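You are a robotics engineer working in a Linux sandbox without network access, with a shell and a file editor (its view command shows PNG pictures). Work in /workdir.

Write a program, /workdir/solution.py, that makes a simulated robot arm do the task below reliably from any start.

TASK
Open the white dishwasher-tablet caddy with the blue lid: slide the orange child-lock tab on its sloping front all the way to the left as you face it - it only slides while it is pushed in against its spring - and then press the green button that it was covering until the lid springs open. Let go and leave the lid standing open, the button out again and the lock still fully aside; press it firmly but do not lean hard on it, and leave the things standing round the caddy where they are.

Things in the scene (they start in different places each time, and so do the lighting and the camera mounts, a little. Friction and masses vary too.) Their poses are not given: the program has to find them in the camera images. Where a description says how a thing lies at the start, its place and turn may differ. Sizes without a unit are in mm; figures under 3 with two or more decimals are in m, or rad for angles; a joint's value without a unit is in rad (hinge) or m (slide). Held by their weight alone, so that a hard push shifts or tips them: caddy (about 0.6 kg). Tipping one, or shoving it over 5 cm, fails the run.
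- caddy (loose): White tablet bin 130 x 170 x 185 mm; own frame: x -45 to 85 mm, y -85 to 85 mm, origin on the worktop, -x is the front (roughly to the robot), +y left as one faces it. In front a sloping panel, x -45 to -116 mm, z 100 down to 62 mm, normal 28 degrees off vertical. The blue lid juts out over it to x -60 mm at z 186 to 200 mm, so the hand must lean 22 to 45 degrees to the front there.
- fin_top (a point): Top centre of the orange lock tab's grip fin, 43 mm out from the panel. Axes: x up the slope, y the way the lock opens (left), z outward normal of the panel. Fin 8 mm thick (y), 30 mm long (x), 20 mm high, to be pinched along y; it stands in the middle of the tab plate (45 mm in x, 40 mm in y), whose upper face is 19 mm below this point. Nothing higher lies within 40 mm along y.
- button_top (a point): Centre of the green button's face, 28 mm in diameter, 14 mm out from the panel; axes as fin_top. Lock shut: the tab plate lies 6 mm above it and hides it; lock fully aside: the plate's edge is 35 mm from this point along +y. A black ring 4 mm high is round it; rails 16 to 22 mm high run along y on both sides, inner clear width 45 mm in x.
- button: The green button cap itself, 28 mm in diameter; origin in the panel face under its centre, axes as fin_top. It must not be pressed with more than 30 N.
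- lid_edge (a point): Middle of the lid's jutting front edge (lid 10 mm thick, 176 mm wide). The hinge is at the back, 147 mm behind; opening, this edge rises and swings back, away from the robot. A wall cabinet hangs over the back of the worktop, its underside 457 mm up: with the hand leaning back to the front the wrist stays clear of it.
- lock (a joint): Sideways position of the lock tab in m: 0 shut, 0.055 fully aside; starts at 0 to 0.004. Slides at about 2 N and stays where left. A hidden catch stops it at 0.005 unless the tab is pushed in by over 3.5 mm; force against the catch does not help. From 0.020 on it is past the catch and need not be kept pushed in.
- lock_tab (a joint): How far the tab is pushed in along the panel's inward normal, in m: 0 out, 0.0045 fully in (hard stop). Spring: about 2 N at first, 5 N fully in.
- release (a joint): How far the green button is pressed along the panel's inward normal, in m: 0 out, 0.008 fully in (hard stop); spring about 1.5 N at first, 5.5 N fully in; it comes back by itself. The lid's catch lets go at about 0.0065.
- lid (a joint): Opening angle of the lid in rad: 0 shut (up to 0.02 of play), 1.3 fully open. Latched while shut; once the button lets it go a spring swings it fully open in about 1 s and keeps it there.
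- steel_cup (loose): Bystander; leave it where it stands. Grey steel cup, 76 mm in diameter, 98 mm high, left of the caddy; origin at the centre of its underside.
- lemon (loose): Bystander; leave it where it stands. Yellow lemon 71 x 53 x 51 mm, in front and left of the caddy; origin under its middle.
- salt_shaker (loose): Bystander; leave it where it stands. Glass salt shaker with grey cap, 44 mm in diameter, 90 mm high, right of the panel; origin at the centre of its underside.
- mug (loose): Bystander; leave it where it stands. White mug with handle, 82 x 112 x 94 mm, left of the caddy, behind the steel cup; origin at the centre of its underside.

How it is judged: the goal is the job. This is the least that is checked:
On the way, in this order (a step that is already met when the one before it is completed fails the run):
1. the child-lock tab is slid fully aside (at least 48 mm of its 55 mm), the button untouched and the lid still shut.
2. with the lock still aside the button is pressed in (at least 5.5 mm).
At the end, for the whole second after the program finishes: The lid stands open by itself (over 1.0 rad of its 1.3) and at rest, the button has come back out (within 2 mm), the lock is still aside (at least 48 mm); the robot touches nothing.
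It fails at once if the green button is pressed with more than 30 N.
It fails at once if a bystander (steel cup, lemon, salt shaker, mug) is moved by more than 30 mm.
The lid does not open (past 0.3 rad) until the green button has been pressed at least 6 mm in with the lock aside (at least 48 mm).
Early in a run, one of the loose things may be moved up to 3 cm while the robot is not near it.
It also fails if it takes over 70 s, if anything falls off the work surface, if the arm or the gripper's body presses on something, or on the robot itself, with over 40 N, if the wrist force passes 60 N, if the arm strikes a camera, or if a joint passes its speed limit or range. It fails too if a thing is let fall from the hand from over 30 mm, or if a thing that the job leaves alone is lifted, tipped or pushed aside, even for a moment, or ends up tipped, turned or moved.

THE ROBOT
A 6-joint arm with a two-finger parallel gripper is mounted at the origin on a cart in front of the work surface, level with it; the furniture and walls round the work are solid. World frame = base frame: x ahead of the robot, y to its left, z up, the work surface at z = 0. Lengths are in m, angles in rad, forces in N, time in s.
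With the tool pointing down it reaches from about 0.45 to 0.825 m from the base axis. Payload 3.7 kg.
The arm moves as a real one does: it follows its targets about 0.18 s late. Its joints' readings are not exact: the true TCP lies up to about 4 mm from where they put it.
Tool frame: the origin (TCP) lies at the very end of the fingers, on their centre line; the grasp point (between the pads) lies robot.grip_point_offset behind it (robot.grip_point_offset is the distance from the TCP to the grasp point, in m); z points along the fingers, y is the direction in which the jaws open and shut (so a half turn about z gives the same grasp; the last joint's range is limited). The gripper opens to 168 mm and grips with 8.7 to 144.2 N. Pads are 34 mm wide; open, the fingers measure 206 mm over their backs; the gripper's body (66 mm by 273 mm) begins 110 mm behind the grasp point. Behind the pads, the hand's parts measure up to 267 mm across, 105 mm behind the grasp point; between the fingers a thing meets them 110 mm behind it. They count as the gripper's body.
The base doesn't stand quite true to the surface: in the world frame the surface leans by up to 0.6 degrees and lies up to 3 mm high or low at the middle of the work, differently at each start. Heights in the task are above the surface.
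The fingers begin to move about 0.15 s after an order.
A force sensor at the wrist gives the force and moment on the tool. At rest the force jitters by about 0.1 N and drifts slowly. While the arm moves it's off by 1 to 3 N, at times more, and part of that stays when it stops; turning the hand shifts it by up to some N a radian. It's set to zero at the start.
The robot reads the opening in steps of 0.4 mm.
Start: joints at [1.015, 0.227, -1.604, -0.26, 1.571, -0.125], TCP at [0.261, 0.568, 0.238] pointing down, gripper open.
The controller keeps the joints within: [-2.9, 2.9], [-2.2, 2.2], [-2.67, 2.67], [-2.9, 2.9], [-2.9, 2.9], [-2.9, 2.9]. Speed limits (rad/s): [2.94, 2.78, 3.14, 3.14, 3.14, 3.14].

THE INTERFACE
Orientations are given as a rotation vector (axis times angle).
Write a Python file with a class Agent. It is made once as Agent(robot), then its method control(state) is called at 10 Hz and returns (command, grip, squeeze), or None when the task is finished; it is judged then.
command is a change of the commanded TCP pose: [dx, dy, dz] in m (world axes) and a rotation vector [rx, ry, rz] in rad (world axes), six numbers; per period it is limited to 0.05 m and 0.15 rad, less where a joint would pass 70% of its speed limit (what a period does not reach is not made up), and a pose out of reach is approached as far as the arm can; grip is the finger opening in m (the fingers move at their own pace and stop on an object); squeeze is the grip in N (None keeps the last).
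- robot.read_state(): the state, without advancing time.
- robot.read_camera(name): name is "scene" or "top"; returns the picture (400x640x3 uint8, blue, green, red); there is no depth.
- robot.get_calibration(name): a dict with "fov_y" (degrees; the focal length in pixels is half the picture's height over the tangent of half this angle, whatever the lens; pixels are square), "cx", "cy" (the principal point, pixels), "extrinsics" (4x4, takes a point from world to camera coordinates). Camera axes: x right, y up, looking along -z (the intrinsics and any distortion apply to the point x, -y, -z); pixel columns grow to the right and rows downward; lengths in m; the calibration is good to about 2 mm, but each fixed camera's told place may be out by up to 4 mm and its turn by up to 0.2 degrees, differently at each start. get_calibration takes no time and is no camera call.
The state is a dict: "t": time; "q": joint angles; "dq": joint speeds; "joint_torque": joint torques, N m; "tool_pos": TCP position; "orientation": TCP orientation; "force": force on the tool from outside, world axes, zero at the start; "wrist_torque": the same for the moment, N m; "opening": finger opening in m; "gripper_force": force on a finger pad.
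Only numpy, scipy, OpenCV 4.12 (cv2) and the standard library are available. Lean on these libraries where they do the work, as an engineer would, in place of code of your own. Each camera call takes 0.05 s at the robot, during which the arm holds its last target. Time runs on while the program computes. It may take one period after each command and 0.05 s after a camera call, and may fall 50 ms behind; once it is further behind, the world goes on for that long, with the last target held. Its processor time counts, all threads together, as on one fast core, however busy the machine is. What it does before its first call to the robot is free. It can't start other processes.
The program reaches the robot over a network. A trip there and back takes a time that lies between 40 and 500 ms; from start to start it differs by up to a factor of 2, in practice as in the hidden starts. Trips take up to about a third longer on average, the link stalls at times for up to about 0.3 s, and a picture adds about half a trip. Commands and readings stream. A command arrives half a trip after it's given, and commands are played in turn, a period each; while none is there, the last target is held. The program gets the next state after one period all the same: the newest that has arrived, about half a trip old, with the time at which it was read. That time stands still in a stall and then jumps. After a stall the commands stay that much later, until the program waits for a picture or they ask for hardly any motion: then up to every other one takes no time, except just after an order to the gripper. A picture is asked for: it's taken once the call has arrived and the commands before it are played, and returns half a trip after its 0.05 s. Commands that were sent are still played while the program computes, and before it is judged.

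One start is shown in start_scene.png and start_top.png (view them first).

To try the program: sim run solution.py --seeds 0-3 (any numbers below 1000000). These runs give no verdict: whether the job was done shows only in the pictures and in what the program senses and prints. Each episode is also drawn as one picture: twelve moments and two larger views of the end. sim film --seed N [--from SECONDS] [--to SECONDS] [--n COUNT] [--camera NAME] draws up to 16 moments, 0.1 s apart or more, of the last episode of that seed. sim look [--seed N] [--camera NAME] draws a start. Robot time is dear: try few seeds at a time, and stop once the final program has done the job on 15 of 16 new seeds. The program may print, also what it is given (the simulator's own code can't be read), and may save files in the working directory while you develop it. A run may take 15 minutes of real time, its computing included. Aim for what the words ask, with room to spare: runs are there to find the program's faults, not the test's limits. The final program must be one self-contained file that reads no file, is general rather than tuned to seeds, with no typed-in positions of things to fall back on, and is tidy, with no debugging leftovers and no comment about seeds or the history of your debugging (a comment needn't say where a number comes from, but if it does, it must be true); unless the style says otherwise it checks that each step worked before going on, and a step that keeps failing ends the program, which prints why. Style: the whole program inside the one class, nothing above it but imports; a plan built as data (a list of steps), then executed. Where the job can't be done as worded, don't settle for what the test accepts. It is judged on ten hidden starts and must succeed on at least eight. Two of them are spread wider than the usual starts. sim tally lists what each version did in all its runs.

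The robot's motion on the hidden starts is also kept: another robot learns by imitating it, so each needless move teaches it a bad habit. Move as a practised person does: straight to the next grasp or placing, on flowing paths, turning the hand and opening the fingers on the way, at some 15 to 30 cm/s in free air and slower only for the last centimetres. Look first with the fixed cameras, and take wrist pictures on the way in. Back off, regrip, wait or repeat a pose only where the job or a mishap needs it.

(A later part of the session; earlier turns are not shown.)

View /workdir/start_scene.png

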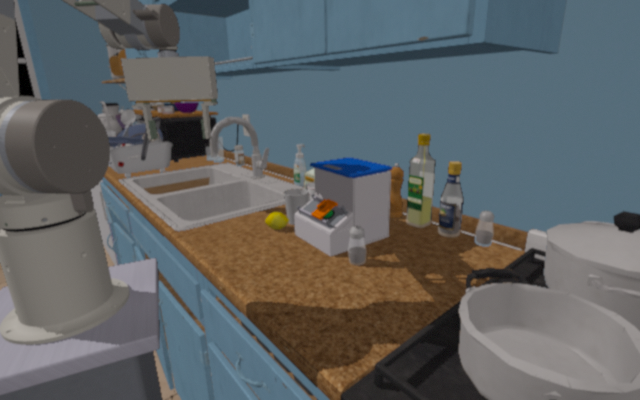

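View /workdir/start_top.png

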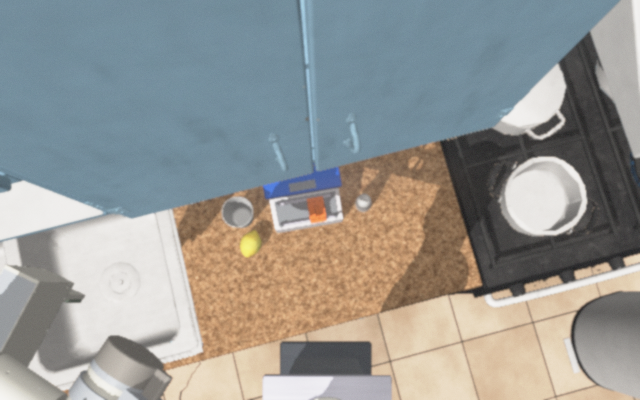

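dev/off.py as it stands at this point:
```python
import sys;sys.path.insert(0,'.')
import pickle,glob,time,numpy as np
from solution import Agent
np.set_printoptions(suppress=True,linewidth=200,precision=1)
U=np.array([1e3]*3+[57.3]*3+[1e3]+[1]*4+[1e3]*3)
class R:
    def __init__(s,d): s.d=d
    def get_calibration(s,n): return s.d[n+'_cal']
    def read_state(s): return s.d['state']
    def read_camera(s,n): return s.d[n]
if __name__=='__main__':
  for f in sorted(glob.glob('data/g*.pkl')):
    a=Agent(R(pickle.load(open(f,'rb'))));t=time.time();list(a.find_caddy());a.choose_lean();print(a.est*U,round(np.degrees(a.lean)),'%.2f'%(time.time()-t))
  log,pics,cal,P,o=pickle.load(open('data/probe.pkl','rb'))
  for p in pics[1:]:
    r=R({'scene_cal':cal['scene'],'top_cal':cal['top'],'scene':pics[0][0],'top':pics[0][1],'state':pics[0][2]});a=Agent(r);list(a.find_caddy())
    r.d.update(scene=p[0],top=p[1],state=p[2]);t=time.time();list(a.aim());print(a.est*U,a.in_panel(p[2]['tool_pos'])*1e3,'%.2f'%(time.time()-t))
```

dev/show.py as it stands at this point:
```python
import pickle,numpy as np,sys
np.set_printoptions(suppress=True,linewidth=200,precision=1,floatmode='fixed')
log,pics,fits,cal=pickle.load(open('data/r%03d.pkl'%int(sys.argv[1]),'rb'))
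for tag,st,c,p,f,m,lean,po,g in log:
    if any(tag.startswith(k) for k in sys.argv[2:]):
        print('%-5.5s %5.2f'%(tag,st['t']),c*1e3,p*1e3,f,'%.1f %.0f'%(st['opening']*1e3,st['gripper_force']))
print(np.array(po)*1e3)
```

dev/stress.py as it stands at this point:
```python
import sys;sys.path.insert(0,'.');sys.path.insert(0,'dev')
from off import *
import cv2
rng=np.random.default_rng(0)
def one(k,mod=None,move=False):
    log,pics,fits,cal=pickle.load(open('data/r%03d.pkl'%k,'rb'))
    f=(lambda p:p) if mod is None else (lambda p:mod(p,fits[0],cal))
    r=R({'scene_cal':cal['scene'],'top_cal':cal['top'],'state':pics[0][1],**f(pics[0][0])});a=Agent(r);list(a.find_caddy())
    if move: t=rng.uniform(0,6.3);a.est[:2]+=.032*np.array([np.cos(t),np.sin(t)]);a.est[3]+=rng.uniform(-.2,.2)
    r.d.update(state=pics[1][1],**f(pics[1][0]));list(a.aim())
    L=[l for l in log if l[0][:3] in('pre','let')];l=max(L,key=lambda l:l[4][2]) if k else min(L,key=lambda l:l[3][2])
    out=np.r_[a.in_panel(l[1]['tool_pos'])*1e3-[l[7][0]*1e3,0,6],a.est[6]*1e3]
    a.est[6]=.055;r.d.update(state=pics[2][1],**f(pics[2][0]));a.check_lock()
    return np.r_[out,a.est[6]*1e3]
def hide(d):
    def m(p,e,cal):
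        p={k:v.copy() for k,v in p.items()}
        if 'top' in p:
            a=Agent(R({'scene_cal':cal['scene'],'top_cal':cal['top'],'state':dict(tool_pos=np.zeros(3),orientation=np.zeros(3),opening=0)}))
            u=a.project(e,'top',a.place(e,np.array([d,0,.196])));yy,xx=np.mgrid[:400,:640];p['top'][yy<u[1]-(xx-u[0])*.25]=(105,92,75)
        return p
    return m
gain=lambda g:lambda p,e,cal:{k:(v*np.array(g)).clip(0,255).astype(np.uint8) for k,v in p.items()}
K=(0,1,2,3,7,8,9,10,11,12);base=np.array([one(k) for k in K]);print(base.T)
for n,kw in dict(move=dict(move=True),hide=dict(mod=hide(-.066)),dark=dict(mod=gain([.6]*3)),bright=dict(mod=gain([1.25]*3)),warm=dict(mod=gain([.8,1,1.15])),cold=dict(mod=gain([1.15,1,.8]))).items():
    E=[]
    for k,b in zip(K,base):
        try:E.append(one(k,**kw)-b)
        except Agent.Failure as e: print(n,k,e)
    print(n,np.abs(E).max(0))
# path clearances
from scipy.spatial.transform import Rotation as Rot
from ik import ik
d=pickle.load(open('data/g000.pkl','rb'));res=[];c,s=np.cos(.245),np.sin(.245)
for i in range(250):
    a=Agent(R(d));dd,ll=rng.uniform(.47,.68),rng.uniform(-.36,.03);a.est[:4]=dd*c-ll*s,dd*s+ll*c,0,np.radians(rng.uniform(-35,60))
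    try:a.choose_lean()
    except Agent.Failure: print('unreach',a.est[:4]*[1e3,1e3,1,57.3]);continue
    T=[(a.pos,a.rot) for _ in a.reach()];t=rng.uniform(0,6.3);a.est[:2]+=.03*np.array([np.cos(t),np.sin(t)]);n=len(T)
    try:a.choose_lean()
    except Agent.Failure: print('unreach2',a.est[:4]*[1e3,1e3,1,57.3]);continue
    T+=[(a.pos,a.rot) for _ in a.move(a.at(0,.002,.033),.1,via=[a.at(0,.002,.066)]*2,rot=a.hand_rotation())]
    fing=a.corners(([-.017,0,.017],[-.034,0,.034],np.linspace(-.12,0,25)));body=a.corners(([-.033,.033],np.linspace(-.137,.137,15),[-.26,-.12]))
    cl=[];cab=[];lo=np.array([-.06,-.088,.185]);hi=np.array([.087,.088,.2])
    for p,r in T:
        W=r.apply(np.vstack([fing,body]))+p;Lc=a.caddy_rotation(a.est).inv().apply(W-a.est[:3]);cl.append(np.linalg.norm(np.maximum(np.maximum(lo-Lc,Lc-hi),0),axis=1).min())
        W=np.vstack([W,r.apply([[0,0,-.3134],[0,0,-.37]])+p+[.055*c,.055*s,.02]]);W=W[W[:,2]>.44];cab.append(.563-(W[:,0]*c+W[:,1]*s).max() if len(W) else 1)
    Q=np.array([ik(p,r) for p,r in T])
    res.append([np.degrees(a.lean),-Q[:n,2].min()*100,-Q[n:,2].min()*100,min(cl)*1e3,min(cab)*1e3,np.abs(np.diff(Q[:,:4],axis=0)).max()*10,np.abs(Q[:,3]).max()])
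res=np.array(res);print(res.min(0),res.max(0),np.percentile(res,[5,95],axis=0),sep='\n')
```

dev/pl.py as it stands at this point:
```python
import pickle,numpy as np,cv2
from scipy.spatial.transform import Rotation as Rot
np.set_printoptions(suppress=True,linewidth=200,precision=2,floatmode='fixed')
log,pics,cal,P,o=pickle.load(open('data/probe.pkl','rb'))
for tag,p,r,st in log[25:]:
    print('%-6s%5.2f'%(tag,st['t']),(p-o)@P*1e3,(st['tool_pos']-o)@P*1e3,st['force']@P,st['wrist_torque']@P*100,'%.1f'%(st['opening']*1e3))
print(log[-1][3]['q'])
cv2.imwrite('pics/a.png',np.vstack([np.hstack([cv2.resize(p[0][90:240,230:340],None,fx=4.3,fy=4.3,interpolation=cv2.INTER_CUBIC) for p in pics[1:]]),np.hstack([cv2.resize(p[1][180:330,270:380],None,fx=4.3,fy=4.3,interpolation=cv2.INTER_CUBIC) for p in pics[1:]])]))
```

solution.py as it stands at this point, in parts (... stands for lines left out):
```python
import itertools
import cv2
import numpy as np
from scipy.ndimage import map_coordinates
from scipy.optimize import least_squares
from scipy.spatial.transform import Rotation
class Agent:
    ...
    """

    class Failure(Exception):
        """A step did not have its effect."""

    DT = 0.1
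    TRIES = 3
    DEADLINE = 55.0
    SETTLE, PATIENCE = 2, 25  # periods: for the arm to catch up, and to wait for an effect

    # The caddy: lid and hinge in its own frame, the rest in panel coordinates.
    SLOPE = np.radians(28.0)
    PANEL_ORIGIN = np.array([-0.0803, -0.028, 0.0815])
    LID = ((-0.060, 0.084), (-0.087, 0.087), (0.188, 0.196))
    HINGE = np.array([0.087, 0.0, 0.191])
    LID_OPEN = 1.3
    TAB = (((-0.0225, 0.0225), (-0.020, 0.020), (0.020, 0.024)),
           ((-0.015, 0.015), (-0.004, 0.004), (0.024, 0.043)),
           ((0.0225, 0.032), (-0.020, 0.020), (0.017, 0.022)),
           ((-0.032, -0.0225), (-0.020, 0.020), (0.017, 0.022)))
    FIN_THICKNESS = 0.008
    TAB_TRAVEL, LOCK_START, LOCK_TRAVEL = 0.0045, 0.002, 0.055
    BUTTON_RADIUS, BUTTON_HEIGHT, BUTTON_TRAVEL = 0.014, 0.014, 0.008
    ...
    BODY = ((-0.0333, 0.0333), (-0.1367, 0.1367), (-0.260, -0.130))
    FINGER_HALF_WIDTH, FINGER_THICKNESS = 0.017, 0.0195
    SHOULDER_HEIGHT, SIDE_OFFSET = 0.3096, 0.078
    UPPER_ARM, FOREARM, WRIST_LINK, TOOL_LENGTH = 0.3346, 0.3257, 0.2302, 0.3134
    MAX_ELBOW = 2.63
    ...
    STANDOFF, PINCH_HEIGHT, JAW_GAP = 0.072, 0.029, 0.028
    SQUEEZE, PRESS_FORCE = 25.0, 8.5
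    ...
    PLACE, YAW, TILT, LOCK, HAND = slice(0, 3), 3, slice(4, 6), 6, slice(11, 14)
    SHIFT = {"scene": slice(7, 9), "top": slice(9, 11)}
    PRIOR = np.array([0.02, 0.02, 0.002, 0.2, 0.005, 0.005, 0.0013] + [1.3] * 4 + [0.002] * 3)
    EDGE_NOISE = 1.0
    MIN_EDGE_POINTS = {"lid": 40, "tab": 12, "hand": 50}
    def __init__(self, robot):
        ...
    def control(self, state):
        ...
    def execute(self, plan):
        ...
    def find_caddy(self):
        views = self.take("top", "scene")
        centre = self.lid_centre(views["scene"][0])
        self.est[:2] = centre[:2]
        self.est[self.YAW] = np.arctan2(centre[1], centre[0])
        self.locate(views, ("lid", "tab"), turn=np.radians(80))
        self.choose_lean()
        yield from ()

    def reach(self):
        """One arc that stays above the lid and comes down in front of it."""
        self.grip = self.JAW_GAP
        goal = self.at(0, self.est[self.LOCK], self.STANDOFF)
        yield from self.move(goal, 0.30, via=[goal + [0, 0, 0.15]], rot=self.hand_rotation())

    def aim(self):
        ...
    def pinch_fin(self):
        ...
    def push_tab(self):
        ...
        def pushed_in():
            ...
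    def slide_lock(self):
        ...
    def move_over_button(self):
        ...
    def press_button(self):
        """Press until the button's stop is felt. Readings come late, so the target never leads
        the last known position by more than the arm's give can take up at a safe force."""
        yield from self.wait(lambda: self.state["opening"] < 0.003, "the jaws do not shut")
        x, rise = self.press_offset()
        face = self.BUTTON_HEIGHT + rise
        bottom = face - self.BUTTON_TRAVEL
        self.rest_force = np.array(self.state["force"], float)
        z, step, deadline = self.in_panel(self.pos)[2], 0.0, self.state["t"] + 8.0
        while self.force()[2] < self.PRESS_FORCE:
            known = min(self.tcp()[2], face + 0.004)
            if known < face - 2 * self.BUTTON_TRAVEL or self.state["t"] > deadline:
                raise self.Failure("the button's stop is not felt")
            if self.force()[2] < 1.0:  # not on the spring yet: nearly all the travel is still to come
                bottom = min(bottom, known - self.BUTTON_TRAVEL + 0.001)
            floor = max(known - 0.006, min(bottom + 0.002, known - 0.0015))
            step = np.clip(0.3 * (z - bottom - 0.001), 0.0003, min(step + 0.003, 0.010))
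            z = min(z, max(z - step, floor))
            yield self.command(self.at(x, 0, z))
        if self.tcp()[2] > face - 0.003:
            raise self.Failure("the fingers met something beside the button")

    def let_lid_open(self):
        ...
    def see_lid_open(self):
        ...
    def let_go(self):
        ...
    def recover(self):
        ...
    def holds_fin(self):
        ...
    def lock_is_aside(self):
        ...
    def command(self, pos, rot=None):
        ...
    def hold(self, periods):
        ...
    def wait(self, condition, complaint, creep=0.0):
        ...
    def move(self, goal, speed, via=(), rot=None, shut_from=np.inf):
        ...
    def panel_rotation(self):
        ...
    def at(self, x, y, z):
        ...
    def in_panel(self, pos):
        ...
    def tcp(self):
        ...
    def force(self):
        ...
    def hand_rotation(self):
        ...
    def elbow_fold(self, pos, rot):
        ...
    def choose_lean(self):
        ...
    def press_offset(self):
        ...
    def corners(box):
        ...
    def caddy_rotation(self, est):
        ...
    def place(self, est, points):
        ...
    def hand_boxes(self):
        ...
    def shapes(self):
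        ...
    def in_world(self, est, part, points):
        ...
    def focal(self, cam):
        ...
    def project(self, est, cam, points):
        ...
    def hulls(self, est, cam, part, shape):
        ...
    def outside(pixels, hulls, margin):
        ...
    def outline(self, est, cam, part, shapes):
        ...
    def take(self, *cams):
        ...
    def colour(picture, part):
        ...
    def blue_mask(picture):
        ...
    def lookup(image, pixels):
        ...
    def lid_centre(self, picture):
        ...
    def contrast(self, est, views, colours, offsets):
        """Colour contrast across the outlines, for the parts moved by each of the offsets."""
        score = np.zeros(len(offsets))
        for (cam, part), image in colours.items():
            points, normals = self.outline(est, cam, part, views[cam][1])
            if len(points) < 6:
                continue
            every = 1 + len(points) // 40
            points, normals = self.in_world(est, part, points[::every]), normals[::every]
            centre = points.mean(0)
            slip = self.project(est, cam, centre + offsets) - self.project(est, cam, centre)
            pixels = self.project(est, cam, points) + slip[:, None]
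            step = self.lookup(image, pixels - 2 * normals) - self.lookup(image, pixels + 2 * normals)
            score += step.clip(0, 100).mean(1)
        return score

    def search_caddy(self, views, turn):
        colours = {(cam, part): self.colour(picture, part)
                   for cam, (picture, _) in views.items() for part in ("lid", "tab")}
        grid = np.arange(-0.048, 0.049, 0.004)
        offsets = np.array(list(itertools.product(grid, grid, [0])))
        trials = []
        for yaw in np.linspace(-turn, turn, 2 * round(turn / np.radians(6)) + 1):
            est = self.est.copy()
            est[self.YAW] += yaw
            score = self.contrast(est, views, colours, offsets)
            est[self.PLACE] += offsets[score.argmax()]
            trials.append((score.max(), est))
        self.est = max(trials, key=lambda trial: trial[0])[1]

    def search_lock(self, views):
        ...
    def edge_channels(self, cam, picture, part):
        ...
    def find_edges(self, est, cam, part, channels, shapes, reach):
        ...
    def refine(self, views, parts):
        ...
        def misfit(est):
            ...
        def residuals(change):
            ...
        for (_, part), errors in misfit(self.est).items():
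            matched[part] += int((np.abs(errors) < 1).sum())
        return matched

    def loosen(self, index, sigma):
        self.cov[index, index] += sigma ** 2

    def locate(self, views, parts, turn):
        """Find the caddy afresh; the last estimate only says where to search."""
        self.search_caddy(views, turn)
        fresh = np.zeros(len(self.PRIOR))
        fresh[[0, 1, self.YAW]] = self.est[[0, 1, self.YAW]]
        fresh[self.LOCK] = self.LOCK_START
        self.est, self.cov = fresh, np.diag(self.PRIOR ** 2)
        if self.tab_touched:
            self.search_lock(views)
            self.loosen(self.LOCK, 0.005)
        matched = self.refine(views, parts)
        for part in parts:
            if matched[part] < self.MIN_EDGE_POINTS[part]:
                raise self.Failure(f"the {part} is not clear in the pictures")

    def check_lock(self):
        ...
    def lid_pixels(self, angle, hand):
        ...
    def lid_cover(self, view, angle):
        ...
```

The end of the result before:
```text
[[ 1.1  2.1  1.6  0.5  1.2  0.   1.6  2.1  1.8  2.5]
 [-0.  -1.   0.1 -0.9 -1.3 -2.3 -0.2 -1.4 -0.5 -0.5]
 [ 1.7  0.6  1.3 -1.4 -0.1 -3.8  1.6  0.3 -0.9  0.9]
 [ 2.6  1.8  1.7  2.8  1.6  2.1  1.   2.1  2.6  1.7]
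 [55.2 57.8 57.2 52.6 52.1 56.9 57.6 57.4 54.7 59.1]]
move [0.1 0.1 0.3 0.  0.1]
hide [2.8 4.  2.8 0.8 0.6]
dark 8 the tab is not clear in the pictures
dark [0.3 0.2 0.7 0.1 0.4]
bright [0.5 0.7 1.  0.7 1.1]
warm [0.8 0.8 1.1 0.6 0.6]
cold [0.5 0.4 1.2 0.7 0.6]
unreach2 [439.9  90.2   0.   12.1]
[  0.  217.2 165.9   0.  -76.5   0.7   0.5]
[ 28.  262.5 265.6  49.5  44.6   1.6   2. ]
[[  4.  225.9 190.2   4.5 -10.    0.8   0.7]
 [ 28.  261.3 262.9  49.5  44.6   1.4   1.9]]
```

```bash
cd /workdir; python3 - <<'E'
s=open('dev/stress.py').read()
i=s.index('# path clear');head=s[:s.index('def one')]
p=s[i:].replace("np.abs(Q[:,3]).max()])","np.abs(Q[:,3]).max(),dd*1e3,ll*1e3,np.degrees(a.est[3]),np.argmin(cl)-n,np.argmin(cab)-n,T[np.argmin(cab)][0][2]*1e3])")+"print(res[np.argsort(res[:,3])[:10]]);print(res[np.argsort(res[:,4])[:20]])\n"
open('dev/path.py','w').write(head+p);open('dev/stress.py','w').write(s[:i])
E
OMP_NUM_THREADS=1 python3 dev/path.py
python3 - <<'E'
import pickle,glob,numpy as np
c,s=np.cos(.245),np.sin(.245)
X=[(647.8,-124.8,-.4),(580.2,97.3,41.5),(535.7,-137.7,-24.1),(599,-73,27.3),(576,31.6,24.2),(559.6,26.5,3.8),(599,-16,19.9),(590.8,-90,-21.2),(576,15.6,13.1),(589,-169,-8.7),(648.5,-94,1.3),(556,87,28.1),(622,-75,12),(670,-62,6),(578,-140,-1),(556,85,-1.4),(603,29,3),(581,-109,-9)]
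print([(round(x*c+y*s),round(-x*s+y*c),round(w),round(w-np.degrees(np.arctan2(y,x)))) for x,y,w in X])
E
```

```text
[   0.   217.2  165.9    0.   -76.5    0.7    0.5  471.3 -359.9  -34.6  -11.   -40.   200.6]
[ 28.  262.5 265.6  49.5  44.6   1.6   2.  679.4  28.1  60.   12.   -7.  253.4]
[[   4.   225.9  190.4    5.    -9.9    0.8    0.7  481.2 -349.4  -26.3   -9.   -37.   202.8]
 [  28.   261.3  262.9   49.5   44.6    1.4    1.9  663.6    5.3   56.8   12.    -7.   242.2]]
[[   2.   244.3  249.1    0.    44.5    0.8    0.7  471.3  -58.7   57.9   -6.   -30.   237.6]
 [  28.   224.8  170.6    0.   -14.8    0.8    0.6  616.1 -283.8   57.3   -6.    -7.   201.3]
 [  28.   239.6  234.6    0.    44.6    0.9    0.8  506.4 -131.3   56.    -6.   -33.   237.6]
 [  28.   232.   198.6    0.    44.3    0.8    0.6  551.1 -246.6   56.9   -6.   -30.   245.6]
 [  28.   227.7  171.1    0.2   15.8    0.8    0.5  579.9 -325.3   58.3   -6.    -7.   200.9]
 [   0.   249.3  253.4    1.7   44.6    0.8    0.7  472.6  -81.9   33.1   -6.   -30.   237.6]
 [  28.   222.8  197.7    1.9  -35.9    0.8    0.8  644.3 -155.7   55.9   -6.    -7.   203.3]
 [  28.   233.9  220.2    2.2   44.5    0.9    0.7  542.3 -192.2   56.8   -6.   -35.   237.6]
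 [  12.   248.   250.8    3.9   44.6    0.9    1.   496.2 -247.6   20.7   -6.   -35.   237.6]
 [  28.   232.6  231.5    4.1   32.1    0.8    1.2  625.9 -152.8   42.9   -6.   -10.   233.3]]
[[  28.   217.2  188.5   12.5  -76.5    0.7    0.8  675.9 -135.9   58.4   -7.    -7.   203.1]
 [  28.   221.2  183.6   27.1  -47.8    0.7    0.7  647.2 -194.6   58.1   -8.    -7.   201.8]
 [  28.   221.4  208.2   32.4  -44.6    0.7    1.   667.6 -145.3   52.6   -8.    -7.   203.1]
 [  28.   222.8  197.7    1.9  -35.9    0.8    0.8  644.3 -155.7   55.9   -6.    -7.   203.3]
 [  28.   223.1  217.    27.7  -34.9    0.7    1.   641.8 -115.7   56.1   -8.    -7.   203.6]
 [  28.   223.2  202.6   16.7  -31.4    0.8    0.8  628.7 -190.2   58.4   -7.    -7.   202.9]
 [  28.   223.5  192.8    5.3  -30.5    0.8    0.7  620.6 -171.    60.    -6.    -7.   202.4]
 [  28.   223.6  198.1    9.5  -27.6    0.7    0.9  653.4 -175.8   51.7   -6.    -7.   202.4]
 [  28.   224.4  215.8   19.5  -25.     0.8    0.9  623.5 -139.2   57.9   -7.    -7.   202.8]
 [  28.   223.4  167.8   40.2  -22.6    0.7    0.8  668.2 -310.5   47.2  -10.    -7.   200.6]
 [  28.   224.8  170.6    0.   -14.8    0.8    0.6  616.1 -283.8   57.3   -6.    -7.   201.3]
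 [  28.   229.3  229.3   49.5  -14.6    0.8    1.3  661.3  -37.2   46.2    9.    -7.   205.5]
 [  28.   224.6  165.9   41.9  -10.6    0.8    0.8  665.1 -334.2   44.9  -10.    -7.   201. ]
 [  28.   225.9  188.4   24.4   -9.1    0.8    0.7  599.2 -210.4   59.7   -8.    -7.   202. ]
 [  28.   236.6  224.1   49.5   -8.7    0.9    1.6  669.5 -348.1  -28.7    9.    -7.   202.9]
 [  28.   240.2  243.3   49.5   -1.2    1.1    1.7  658.3 -132.5  -31.2    9.    -7.   207.1]
 [  28.   226.9  204.8   33.1    0.2    0.7    1.   660.9 -202.7   42.9   -8.    -7.   202.7]
 [  28.   238.5  231.3   49.5    1.4    0.9    1.7  662.2 -310.3  -28.     9.    -7.   203.3]
 [  28.   225.9  185.8   11.3    3.1    0.7    0.9  673.8 -332.2   39.2   -7.    -7.   200.7]
 [  28.   240.2  240.2   49.5    3.3    1.     1.5  661.5    7.5   41.2    9.    -7.   205.3]]
[(598, -278, 0, 11), (586, -46, 42, 32), (486, -264, -24, -10), (563, -216, 27, 34), (566, -109, 24, 21), (549, -110, 4, 1), (577, -161, 20, 21), (551, -231, -21, -13), (563, -125, 13, 12), (530, -307, -9, 7), (606, -248, 1, 10), (560, -50, 28, 19), (585, -224, 12, 19), (635, -223, 6, 11), (527, -276, -1, 13), (560, -52, -1, -10), (592, -118, 3, 0), (537, -247, -9, 2)]
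```

```bash
cd /workdir; python3 - <<'E'
s=open('solution.py').read()
s=s.replace('''        yield from self.move(goal, 0.30, via=[goal + [0, 0, 0.15]], rot=self.hand_rotation())''','''        above = goal + self.caddy_rotation(self.est).apply([-0.02 - 0.09 * np.sin(self.lean), 0, 0.15])
        yield from self.move(goal, 0.30, via=[above], rot=self.hand_rotation())''')
a=s.index("    def locate(");b=s.index("        if self.tab_touched:")
s=s[:a]+'''    def locate(self, views, parts, turn):
        """Find the caddy round its last place. Earlier looks count only if it is still there."""
        before = self.est.copy()
        self.search_caddy(views, turn)
        planar = [0, 1, self.YAW]
        if self.tab_touched or np.linalg.norm(self.est[:2] - before[:2]) > 0.010:
            fresh = np.zeros(len(self.PRIOR))
            fresh[planar], fresh[self.LOCK] = self.est[planar], self.LOCK_START
            self.est, self.cov = fresh, np.diag(self.PRIOR ** 2)
        self.loosen(planar, self.PRIOR[planar])
'''+s[b:]
open('solution.py','w').write(s)
p=open('dev/path.py').read().replace("rng.uniform(-35,60))","rng.uniform(-25,48))+np.arctan2(dd*s+ll*c,dd*c-ll*s)").replace("(.47,.68)","(.46,.68)").replace("(-.36,.03)","(-.36,.0)").replace("[:20]","[:8]").replace("[:10]])","[:8]]);print(res[np.argsort(-res[:,1])[:6]])")
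open('dev/path.py','w').write(p)
E
OMP_NUM_THREADS=1 python3 dev/path.py;  OMP_NUM_THREADS=1 python3 dev/stress.py
```

```text
unreach2 [459.8  37.4   0.  -16.3]
unreach2 [455.9 -12.    0.   28.8]
unreach2 [455.6 -10.7   0.   26.2]
[   0.   228.2  201.2    4.4  -15.7    0.8    0.6  461.4 -359.9  -33.7  -10.   -39.   189.3]
[ 28.  265.4 265.7  49.5  44.6   1.6   2.  679.3  -1.8  58.1  12.   -6.  237.6]
[[   4.   236.5  217.9   17.7   39.2    0.9    0.8  476.2 -350.5  -24.    -6.7  -37.   204.7]
 [  28.   261.8  262.7   49.5   44.6    1.5    1.9  663.1  -22.6   46.7   12.    -7.   237.6]]
[[   0.   244.7  251.     4.4   44.6    0.8    0.7  461.4  -81.8   50.4   -6.   -31.   237.6]
 [   4.   246.5  248.5    8.4   44.6    0.9    0.8  470.1  -68.6   47.    -7.   -30.   237.6]
 [  18.   244.2  246.6   13.6   44.6    0.9    0.9  498.1 -148.9   42.4   -7.   -33.   237.6]
 [   2.   247.7  253.4   13.7   44.6    0.9    0.7  500.2  -13.3   46.    -7.   -29.   237.6]
 [   4.   261.1  263.2   14.    44.6    1.     0.8  477.2 -222.   -23.9   -2.   -31.   237.6]
 [   2.   257.   261.4   15.1   44.6    0.9    0.7  487.4 -138.2   -7.    -1.   -29.   237.6]
 [  10.   245.3  248.5   15.3   44.5    0.9    0.9  492.7   -9.9   52.9   -7.   -29.   237.6]
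 [   4.   254.8  258.6   15.7   44.6    1.     0.8  478.2 -233.     1.    -2.   -33.   237.6]]
[[  24.   265.4  258.5   30.9   44.6    1.5    1.7  534.8 -359.9   -9.7   -4.   -36.   237.6]
 [  24.   264.2  262.5   43.1   44.6    1.6    1.8  607.1 -205.4  -19.7   -4.   -31.   237.6]
 [  22.   263.4  263.9   42.1   44.6    1.6    1.7  611.2 -148.9  -16.2   -4.   -29.   237.6]
 [  18.   263.1  264.1   34.7   44.6    1.4    1.6  549.  -288.5  -32.1   -4.   -33.   237.6]
 [  20.   263.   263.7   38.    44.6    1.5    1.6  597.3 -146.9    0.1   -4.   -30.   237.6]
 [  18.   262.8  265.7   28.5   44.6    1.5    1.6  606.1 -122.3  -16.2   -4.   -28.   237.6]]
[[  28.   228.2  203.    39.3  -15.7    0.8    1.   675.7 -153.2   48.    -5.    -7.   203.4]
 [  28.   239.5  222.1   49.5  -15.4    0.9    1.6  669.  -349.   -33.7    9.    -7.   197. ]
 [  28.   242.7  229.9   49.5    3.4    1.     1.6  661.4 -314.1  -31.     9.    -7.   197.5]
 [  28.   233.   226.3   49.5    6.1    0.9    1.3  660.4  -62.1   46.1    9.    -7.   204.7]
 [  28.   234.2  232.1   49.5    6.4    0.9    1.4  660.7  -20.8   45.8    9.    -7.   204.7]
 [  28.   232.3  219.6   49.5   14.2    0.8    1.2  667.  -161.8   42.7   11.    -7.   202.9]
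 [  28.   235.5  246.4   36.2   15.6    0.9    1.2  596.4   -1.8   58.1   -7.    -7.   205.8]
 [  28.   235.5  235.2   23.1   18.5    0.9    1.1  606.9  -15.    55.2   -5.    -7.   205.9]]
[[ 1.   2.2  1.7  0.9  1.2  1.7  1.6  2.1  2.   1.7]
 [ 0.1 -1.1 -0.  -0.4 -0.6 -0.5 -0.3 -1.2 -0.6 -0.8]
 [ 1.9 -0.   1.3 -1.4 -0.3 -0.6  1.5  0.1 -0.7 -1.9]
 [ 2.7  1.1  1.4  3.4  1.9  1.7  0.6  2.   2.9  1.4]
 [55.6 57.7 56.8 53.  53.6 55.8 57.8 58.5 55.3 58.9]]
move [1.7 1.8 3.3 0.7 1.5]
hide [2.4 2.5 2.5 1.1 0.8]
dark 8 the tab is not clear in the pictures
dark [0.3 0.1 0.5 0.1 0.7]
bright [1.1 0.7 2.9 0.5 0.5]
warm [0.7 0.5 3.3 0.8 0.6]
cold [0.5 0.4 2.1 0.7 0.8]
```

```bash
cd /workdir; cat > dev/d8.py <<'E'
exec(open('dev/stress.py').read().split('K=(0')[0])
r0=Agent.refine;s0=Agent.search_caddy
def rf(s,v,p):
    print('pre ',s.est*U);m=r0(s,v,p);print('post',s.est*U,m);return m
Agent.refine=rf
for g in(1,.6):
    try: one(8,gain([g]*3))
    except Agent.Failure as e: print(e)
import cv2
p=pickle.load(open('data/r008.pkl','rb'))[1][0][0];im=(p['scene']*.6).astype(np.float32)
cv2.imwrite('pics/a.png',np.hstack([p['scene'],cv2.cvtColor(Agent.blue_mask(im),cv2.COLOR_GRAY2BGR),p['top']]))
E
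python3 dev/d8.py
```

View /workdir/pics/a.png

```text
pre  [669.2 -55.9   0.    8.4   0.    0.    2.    0.    0.    0.    0.    0.    0.    0. ]
post [670.6 -62.1   2.3   6.1  -0.1   0.6   1.8  -0.1  -1.6   0.5   0.7   0.    0.    0. ] {'lid': 194, 'tab': 81}
pre  [670.6 -62.1   2.3   6.1  -0.1   0.6   1.8  -0.1  -1.6   0.5   0.7   0.    0.    0. ]
post [665.9 -64.4   1.5   6.3  -0.2   0.7   1.7   0.7  -2.3  -0.3  -1.2   0.8   3.2   2.9] {'lid': 151, 'tab': 47, 'hand': 195}
pre  [665.9 -64.4   1.5   6.3  -0.2   0.7  52.5   0.7  -2.3  -0.3  -1.2   0.8   3.2   2.9]
post [666.  -64.2   1.6   6.6  -0.3   0.8  55.8   0.7  -2.2  -0.3  -1.1   0.9   3.2   2.9] {'lid': 75, 'tab': 14}
pre  [685.1 -36.1   0.    8.4   0.    0.    2.    0.    0.    0.    0.    0.    0.    0. ]
post [692.1 -41.1  -0.5   6.3   0.3   0.2   2.2  -1.6   0.3  -0.1  -1.4   0.    0.    0. ] {'lid': 136, 'tab': 16}
pre  [688.1 -41.1  -0.5   6.3   0.3   0.2   2.2  -1.6   0.3  -0.1  -1.4   0.    0.    0. ]
post [691.5 -34.   -1.8   6.3   0.4   0.2   2.6   0.8   0.6  -1.2  -1.4   0.6   1.1   3. ] {'lid': 92, 'tab': 9, 'hand': 160}
the tab is not clear in the pictures
```

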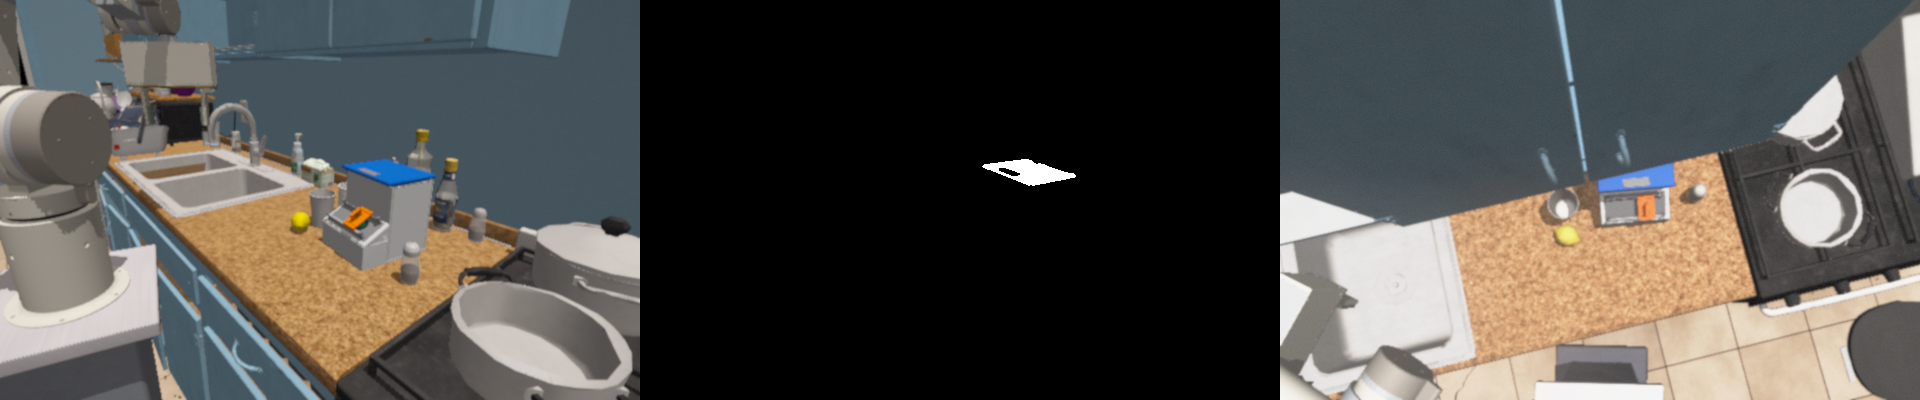

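```bash
cd /workdir; python3 - <<'E'
s=open('solution.py').read()
s=s.replace('''    def search_caddy(self, views, turn):
''','''    def search_caddy(self, views, turn):
        """Try a grid of places and turns; a few heights take up the scene camera's error."""
''').replace("grid = np.arange(-0.048, 0.049, 0.004)","grid = np.linspace(-0.05, 0.05, 21)").replace("product(grid, grid, [0])","product(grid, grid, [-0.007, 0, 0.007])").replace("est[self.PLACE] += offsets[score.argmax()]","est[:2] += offsets[score.argmax(), :2]").replace("np.radians(80)","np.radians(66)").replace("step.clip(0, 100)","step.clip(0, 60)").replace("len(points) // 40","len(points) // 30")
open('solution.py','w').write(s)
E
cat > dev/st2.py <<'E'
exec(open('dev/stress.py').read().split('K=(0')[0])
from scipy.spatial.transform import Rotation as Rot
import copy
bad=0;N=0;E=[];T=[]
for k in (0,1,2,3,7,8,9,10,11,12):
    log,pics,fits,cal0=pickle.load(open('data/r%03d.pkl'%k,'rb'));st=pics[1][1]
    a=Agent(R({'scene_cal':cal0['scene'],'top_cal':cal0['top'],'state':st}));a.est=fits[1];ref=a.tcp()
    for i in range(14):
        cal=copy.deepcopy(cal0)
        for c in cal.values():
            D=np.eye(4);D[:3,:3]=Rot.from_rotvec(rng.uniform(-1,1,3)*.002).as_matrix();D[:3,3]=rng.uniform(-.0025,.0025,3);c['extrinsics']=D@c['extrinsics']
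        g=gain(rng.uniform(.55,1.15)*rng.uniform(.9,1.1,3));h=hide(rng.uniform(-.075,0));f=lambda p:g(h(p,fits[0],cal0),0,0)
        r=R({'scene_cal':cal['scene'],'top_cal':cal['top'],'state':pics[0][1],**f(pics[0][0])});a=Agent(r);N+=1
        try:
            t=time.time();list(a.find_caddy());T.append(time.time()-t);e1=np.linalg.norm(a.est[:2]-fits[0][:2])
            if i%2: t=rng.uniform(0,6.3);a.est[:2]+=.03*np.array([np.cos(t),np.sin(t)])
            r.d.update(state=st,**f(pics[1][0]));list(a.aim());E.append(np.r_[a.tcp()-ref,e1]*1e3)
            if np.abs(E[-1][:3]).max()>4 or e1>.012: print(k,i,E[-1])
        except Agent.Failure as e: print(k,i,e)
print(N,np.std(E,0),np.abs(E).max(0),np.mean(T))
E
OMP_NUM_THREADS=1 python3 dev/st2.py;OMP_NUM_THREADS=1 python3 dev/stress.py
```

```text
1 9 [-1.8 -1.4 -4.2  2.5]
2 1 [ 0.6  4.1 -0.5  1. ]
7 3 [ 3.9  5.2 -3.6  3.9]
8 7 [ 0.1  1.4 -4.8  3. ]
8 11 [-0.4 -0.3 -4.9  2.4]
140 [0.6 1.  1.3 1. ] [3.9 5.2 4.9 6.2] 0.19365370273590088
[[ 1.   2.2  1.7  0.9  1.2  1.7  1.7  2.1  2.   1.7]
 [ 0.1 -1.1 -0.  -0.4 -0.6 -0.5 -0.3 -1.2 -0.6 -0.8]
 [ 1.9 -0.1  1.3 -1.4 -0.3 -0.6  1.5  0.1 -0.7 -1.9]
 [ 2.7  1.1  1.4  3.4  1.9  1.7  0.6  2.   2.9  1.4]
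 [55.1 57.6 56.8 52.9 53.5 55.9 57.4 58.5 55.3 58.8]]
move [1.7 1.8 3.3 0.7 1.4]
hide [2.4 2.8 2.6 1.2 1.7]
dark [0.3 0.2 0.5 0.1 1. ]
bright [1.1 0.7 2.9 0.6 0.5]
warm [0.7 0.4 3.3 0.8 0.6]
cold [0.4 0.4 2.1 0.7 0.7]
```

```bash
cd /workdir; python3 - <<'E'
s=open('solution.py').read()
s=s.replace('''            if self.force()[2] < 1.0:  # not on the spring yet: nearly all the travel is still to come
                bottom = min(bottom, known - self.BUTTON_TRAVEL + 0.001)
''','''            # Where the spring is first felt corrects the pictures' idea of where the stop is.
            if self.force()[2] < 1.0:
                bottom = min(bottom, known - self.BUTTON_TRAVEL + 0.001)
            elif self.force()[2] > 2.0:
                bottom = max(bottom, known - self.BUTTON_TRAVEL)
''').replace("DEADLINE = 55.0","DEADLINE = 50.0")
open('solution.py','w').write(s)
E
cat > dev/fault.py <<'E'

B2=Agent
class Agent(B2):
    n1=n2=n3=0
    def slide_lock(s):
        s.n1+=1
        if s.n1==1:
            x,_,z=s.in_panel(s.pos);yield from s.move(s.at(x,.036,z),.07);yield from s.hold(3);s.est[6]=.055
        else: yield from super().slide_lock()
    def press_button(s):
        s.n2+=1
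        if s.n2==1: yield from s.move(s.at(0,0,.03),.07)
        else: yield from super().press_button()
    def find_caddy(s):
        yield from super().find_caddy();s.est[:2]+=[.021,-.021];s.choose_lean()
E
cat solution.py dev/wrap.py dev/fault.py > dev/dbg.py; sim run dev/dbg.py --seeds 30-31
```

```text
seed 30: ran (19.04 s, 0.48 s of it while the program computed)
  peaks (forces smoothed over 0.04 s; joint_speed as a share of its limit): {'wrist_N': 17.54, 'joint_speed': 0.33}
  printed:
    0.5 556.0 103.3 -0.6 24.4 -0.5 0.1 1.5 1.1 -0.0 0.6 1.8 0.0 0.0 0.0 {'lid': 221, 'tab': 78} 0.05s
    4.3 555.5 106.9 -1.5 24.4 -0.2 0.1 1.2 1.2 -0.4 1.7 1.6 0.1 1.5 1.1 {'lid': 153, 'tab': 37, 'hand': 197} 0.07s
    9.7 555.5 107.0 -1.4 24.5 -0.3 0.2 34.4 1.2 -0.4 1.8 1.8 0.3 1.7 1.1 {'lid': 55, 'tab': 18} 0.02s
    Could not uncover the button: the lock is only 34 mm aside.
    10.4 555.0 107.0 -1.0 24.5 -0.2 0.3 33.7 1.1 -0.4 1.6 1.5 0.1 1.6 0.4 {'lid': 167, 'tab': 35, 'hand': 196} 0.06s
    16.1 555.0 107.1 -1.0 24.6 -0.2 0.4 49.8 1.1 -0.3 1.7 1.6 0.3 1.8 0.5 {'lid': 55, 'tab': 19} 0.02s
    Could not uncover the button: the lock is only 50 mm aside.
    16.8 555.7 106.9 -1.0 24.5 -0.2 0.2 52.9 1.1 -0.4 1.5 1.5 0.1 1.4 0.5 {'lid': 167, 'tab': 33, 'hand': 196} 0.06s
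    17.7 555.7 107.1 -1.0 24.6 -0.2 0.3 50.7 1.1 -0.3 1.6 1.6 0.3 1.6 0.6 {'lid': 55, 'tab': 19} 0.02s
    Could not uncover the button: the lock is only 51 mm aside.
    Giving up: 'uncover the button' keeps failing.
    log 13 lean 14 q3 -2.623
      pinch n 39 Fmin [-0.4 -0.8 -1.8] Fmax [1.6 1.4 1.5] end [ 0.6 33.6 33.9]
      push n 14 Fmin [ 0.3 -0.9  1.7] Fmax [3.3 1.6 4.2] end [ 0.5 33.6 30.6]
      slide n 22 Fmin [ 0.5 -2.5  4.7] Fmax [ 4.5  2.  18.2] end [ 1.3 49.6 28.7]
seed 31: ran (26.46 s, 0.48 s of it while the program computed)
  peaks (forces smoothed over 0.04 s; joint_speed as a share of its limit): {'wrist_N': 15.86, 'joint_speed': 0.46}
  printed:
    0.4 620.1 -90.2 1.1 4.0 0.3 0.0 3.5 -0.5 -1.0 0.1 -0.3 0.0 0.0 0.0 {'lid': 221, 'tab': 81} 0.05s
    4.6 616.0 -89.8 -0.2 4.0 0.2 -0.0 2.9 0.5 -1.6 0.5 -2.2 0.1 2.1 1.9 {'lid': 170, 'tab': 47, 'hand': 194} 0.06s
    10.2 616.7 -89.8 -0.3 4.4 0.3 0.1 36.5 0.6 -1.7 0.5 -2.2 0.1 2.2 1.7 {'lid': 75, 'tab': 23} 0.02s
    Could not uncover the button: the lock is only 37 mm aside.
    10.8 616.0 -90.7 0.6 3.9 0.1 0.1 35.4 0.5 -1.5 0.1 -2.4 -0.1 1.4 1.6 {'lid': 179, 'tab': 45, 'hand': 183} 0.06s
    16.7 616.7 -90.8 0.4 4.2 0.2 0.1 55.1 0.6 -1.6 0.1 -2.4 -0.1 1.5 1.5 {'lid': 79, 'tab': 23} 0.02s
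    cover 0.0 0.89
    Could not let the lid open: it is still shut.
    19.4 616.7 -90.1 0.6 3.9 0.2 0.1 54.3 0.5 -1.6 0.2 -2.4 -0.0 1.6 1.7 {'lid': 184, 'tab': 47, 'hand': 188} 0.06s
    20.3 617.4 -90.3 0.4 4.2 0.3 0.1 55.0 0.5 -1.6 0.2 -2.4 0.0 1.7 1.6 {'lid': 81, 'tab': 22} 0.02s
    cover 0.0 0.0
    cover 1.3 0.94
    The lid stands open and the lock is aside.
    log 14 lean 22 q3 -2.592
      pinch n 41 Fmin [-1.3 -1.7 -1.2] Fmax [0.6 0.7 2.3] end [ 0.6 35.2 31.5]
      push n 14 Fmin [-0.3 -2.3  1.9] Fmax [ 3.2 -0.4  4.5] end [ 0.5 35.2 28.9]
      slide n 21 Fmin [-0.3 -3.1  4.5] Fmax [ 4.2  0.  16.5] end [ 1.2 47.1 26.5]
      press n 46 Fmin [-1.4 -2.4 -1. ] Fmax [2.7 0.3 8.9] end [ 0.3 -0.3  6.4]
      let n 19 Fmin [-1.5 -3.5 -1. ] Fmax [ 4.2  0.7 15.3] end [ 2.3 -1.  67.5]
      lowest vs predicted stop -1.6 at 15.3 N
seed 30 drawn, picture: /workdir/pics/film_29_30.png
seed 31 drawn, picture: /workdir/pics/film_29_31.png
2 run
```

```bash
cd /workdir; cat > dev/ov2.py <<'E'
import sys;sys.path.insert(0,'.');sys.path.insert(0,'dev')
from off import *
import cv2
ims=[]
for k,i,cam in((13,4,'scene'),(13,5,'scene'),(13,5,'top'),(3,2,'scene'),(7,2,'scene'),(12,2,'scene'),(9,2,'scene'),(8,2,'scene')):
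    log,pics,fits,cal=pickle.load(open('data/r%03d.pkl'%k,'rb'));p,st,_,_=pics[i]
    a=Agent(R({'scene_cal':cal['scene'],'top_cal':cal['top'],'state':st}));a.est=fits[i];sh=a.shapes()
    c=a.project(a.est,cam,a.at(0,.035,.02)).astype(int)-24
    im=cv2.resize(p[cam][c[1]:c[1]+48,c[0]:c[0]+48],None,fx=10,fy=10,interpolation=cv2.INTER_CUBIC)
    pts,n,px=a.find_edges(a.est,cam,'tab',a.edge_channels(cam,p[cam].astype(np.float32),'tab'),sh,2)
    dr=lambda u,col:cv2.circle(im,tuple(((u-c+.5)*10-.5).round().astype(int).tolist()),2,col,-1)
    for u in a.project(a.est,cam,a.in_world(a.est,'tab',a.outline(a.est,cam,'tab',sh)[0])): dr(u,(0,255,0))
    for u in px: dr(u,(255,0,0))
    cv2.putText(im,'%.1f'%(a.est[6]*1e3),(5,25),0,.8,(255,255,255),2);ims.append(im)
cv2.imwrite('pics/a.png',np.vstack([np.hstack(ims[:4]),np.hstack(ims[4:])]))
E
python3 dev/ov2.py; python3 dev/show.py 13 pinch push slide unc | tail -62 | head -52
```

View /workdir/pics/a.png

```text
uncov  9.29 [-1.2  0.0 68.0] [-0.8  7.8 68.2] [ 0.2 -1.2 -0.5] 0.4 0
pinch  9.85 [-2.0  0.3 66.3] [-2.1  0.7 66.1] [0.1 0.3 0.2] 0.4 0
pinch 10.56 [-2.0  0.3 66.3] [-2.0  0.3 66.3] [ 0.2  0.4 -0.0] 0.4 0
pinch 10.68 [-2.0  0.3 66.3] [-2.0  0.3 66.3] [0.4 0.3 0.1] 0.4 0
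pinch 10.77 [-2.0  0.3 66.3] [-2.0  0.3 66.3] [ 0.2  0.5 -0.4] 0.4 0
pinch 10.86 [-2.0  0.3 66.3] [-2.0  0.3 66.3] [0.1 0.5 0.2] 9.0 0
pinch 10.95 [-2.0  0.5 66.3] [-2.0  0.3 66.3] [ 0.2  0.4 -0.1] 22.1 0
pinch 11.07 [-1.9  1.9 66.3] [-2.0  0.3 66.3] [ 0.3  0.4 -0.2] 27.7 0
pinch 11.18 [-1.7  5.6 66.3] [-2.0  0.3 66.3] [ 0.2  0.4 -0.1] 28.0 0
pinch 11.26 [-1.3 11.9 66.1] [-2.0  0.3 66.3] [ 0.3  0.3 -0.4] 28.0 0
pinch 11.38 [-0.8 20.4 65.5] [-1.8  0.3 66.5] [ 0.0  0.1 -0.1] 28.0 0
pinch 11.47 [-0.3 29.4 62.1] [-1.1  1.8 66.7] [ 0.8 -0.5  0.8] 28.0 0
pinch 11.56 [-0.0 33.1 53.2] [-1.3  5.0 66.5] [-0.1 -0.6 -0.4] 28.0 0
pinch 11.67 [-0.0 33.7 44.7] [-1.2 11.3 66.1] [ 0.0 -0.2 -0.1] 28.0 0
pinch 11.78 [-0.0 33.7 38.5] [ 0.0 19.4 65.4] [0.5 1.3 0.2] 28.0 0
pinch 11.88 [-0.0 33.7 34.7] [ 2.2 26.6 62.7] [-0.1  1.2  1.5] 28.0 0
pinch 11.97 [-0.0 33.7 33.3] [ 2.5 31.3 55.6] [0.7 0.9 0.2] 28.0 0
pinch 12.07 [ 0.0 33.7 33.1] [ 1.0 33.6 47.5] [1.2 0.3 0.3] 28.0 0
pinch 12.16 [ 0.0 33.7 33.1] [-0.8 34.7 40.6] [ 0.1  0.4 -0.8] 28.0 0
pinch 12.27 [ 0.0 33.7 33.1] [-2.1 35.2 35.3] [-0.1  0.5  0.1] 28.0 0
pinch 12.38 [ 0.0 33.7 33.1] [-1.2 34.5 33.7] [ 0.0  0.3 -0.7] 28.0 0
pinch 12.47 [ 0.0 33.7 33.1] [-0.1 33.9 33.7] [-0.4  0.2  0.3] 28.0 0
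pinch 12.57 [ 0.0 33.7 33.1] [ 0.6 33.6 33.9] [-0.1  0.2 -0.3] 18.3 0
push  12.67 [-0.0 33.7 32.9] [ 0.6 33.5 33.8] [0.4 1.6 1.7] 7.9 25
push  12.77 [ 0.0 33.7 31.7] [ 0.6 33.5 33.6] [0.9 1.1 2.0] 7.9 25
push  12.87 [-0.0 33.7 30.0] [ 0.6 33.5 33.5] [1.8 1.5 2.1] 7.9 25
push  12.97 [ 0.0 33.7 28.8] [ 0.5 33.5 33.4] [2.2 1.5 2.2] 7.9 25
push  13.07 [-0.0 33.7 28.6] [ 0.6 33.5 33.1] [1.7 1.2 2.4] 7.9 25
push  13.18 [ 0.0 33.7 28.6] [ 0.6 33.6 32.0] [2.2 0.5 3.0] 7.9 25
push  13.27 [ 0.0 33.7 28.5] [ 0.5 33.6 30.6] [ 3.3 -0.3  4.2] 7.9 25
slide 13.37 [ 0.0 34.1 28.5] [ 0.5 33.6 29.4] [ 4.5 -0.3  4.7] 7.9 25
slide 13.47 [-0.0 36.7 28.5] [ 0.8 33.3 29.0] [ 2.0  2.0 18.2] 7.9 25
slide 13.57 [ 0.0 41.8 28.5] [ 0.9 33.3 29.0] [ 1.9  1.5 16.9] 7.9 25
slide 13.67 [ 0.0 47.4 28.5] [ 1.0 33.2 28.9] [ 1.8  1.5 16.6] 7.9 25
slide 13.76 [ 0.0 52.5 28.5] [ 1.0 33.4 29.0] [ 1.3 -0.6 13.6] 7.9 25
slide 13.88 [-0.0 55.2 28.5] [ 1.2 35.3 28.9] [ 1.8 -1.6 14.6] 7.9 25
slide 13.96 [ 0.0 55.5 28.5] [ 1.2 38.7 28.8] [ 1.3 -1.5 15.2] 7.9 25
slide 14.04 [ 0.0 55.5 28.5] [ 1.2 43.0 28.8] [ 1.8 -1.8 13.5] 7.9 25
slide 14.18 [ 0.0 55.5 28.5] [ 1.3 49.6 28.7] [ 1.3 -1.2 14.0] 7.9 25
uncov 14.27 [ 0.0 55.5 28.5] [ 1.3 52.5 28.7] [ 1.4 -1.1 13.8] 7.9 25
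uncov 14.37 [ 0.0 55.5 28.5] [ 1.3 53.7 28.7] [ 1.5 -1.4 13.2] 7.9 25
uncov 14.47 [-0.0 55.5 28.8] [ 1.2 54.1 28.7] [ 1.7 -1.5 13.3] 7.9 25
uncov 14.57 [-0.0 55.5 31.1] [ 1.2 54.1 28.7] [ 1.9 -1.4 13.2] 7.9 25
uncov 14.68 [-0.0 55.5 36.9] [ 0.4 54.6 28.4] [ 0.4 -0.0  0.2] 17.6 0
uncov 14.75 [-0.0 55.3 46.5] [-0.2 55.0 28.2] [ 0.4  0.5 -0.4] 25.4 0
uncov 14.88 [-0.0 53.5 58.9] [-0.7 55.6 28.6] [ 0.5  0.5 -0.3] 27.7 0
uncov 14.97 [-0.3 44.1 68.2] [-1.2 56.2 30.5] [ 0.6  0.2 -1.4] 28.0 0
uncov 15.07 [-0.6 30.5 69.6] [-1.4 56.3 36.3] [ 0.7  0.2 -0.8] 28.0 0
uncov 15.18 [-0.8 18.0 69.2] [-1.2 55.7 45.2] [ 0.4  0.0 -1.3] 28.0 0
uncov 15.28 [-1.1  8.4 68.6] [-0.3 52.7 56.3] [-1.2  1.3  1.5] 28.0 0
uncov 15.37 [-1.2  2.6 68.2] [ 1.6 45.3 65.3] [0.4 1.8 1.3] 28.0 0
uncov 15.46 [-1.2  0.3 68.0] [ 2.4 34.4 69.7] [ 0.0  2.8 -0.2] 20.6 0
```

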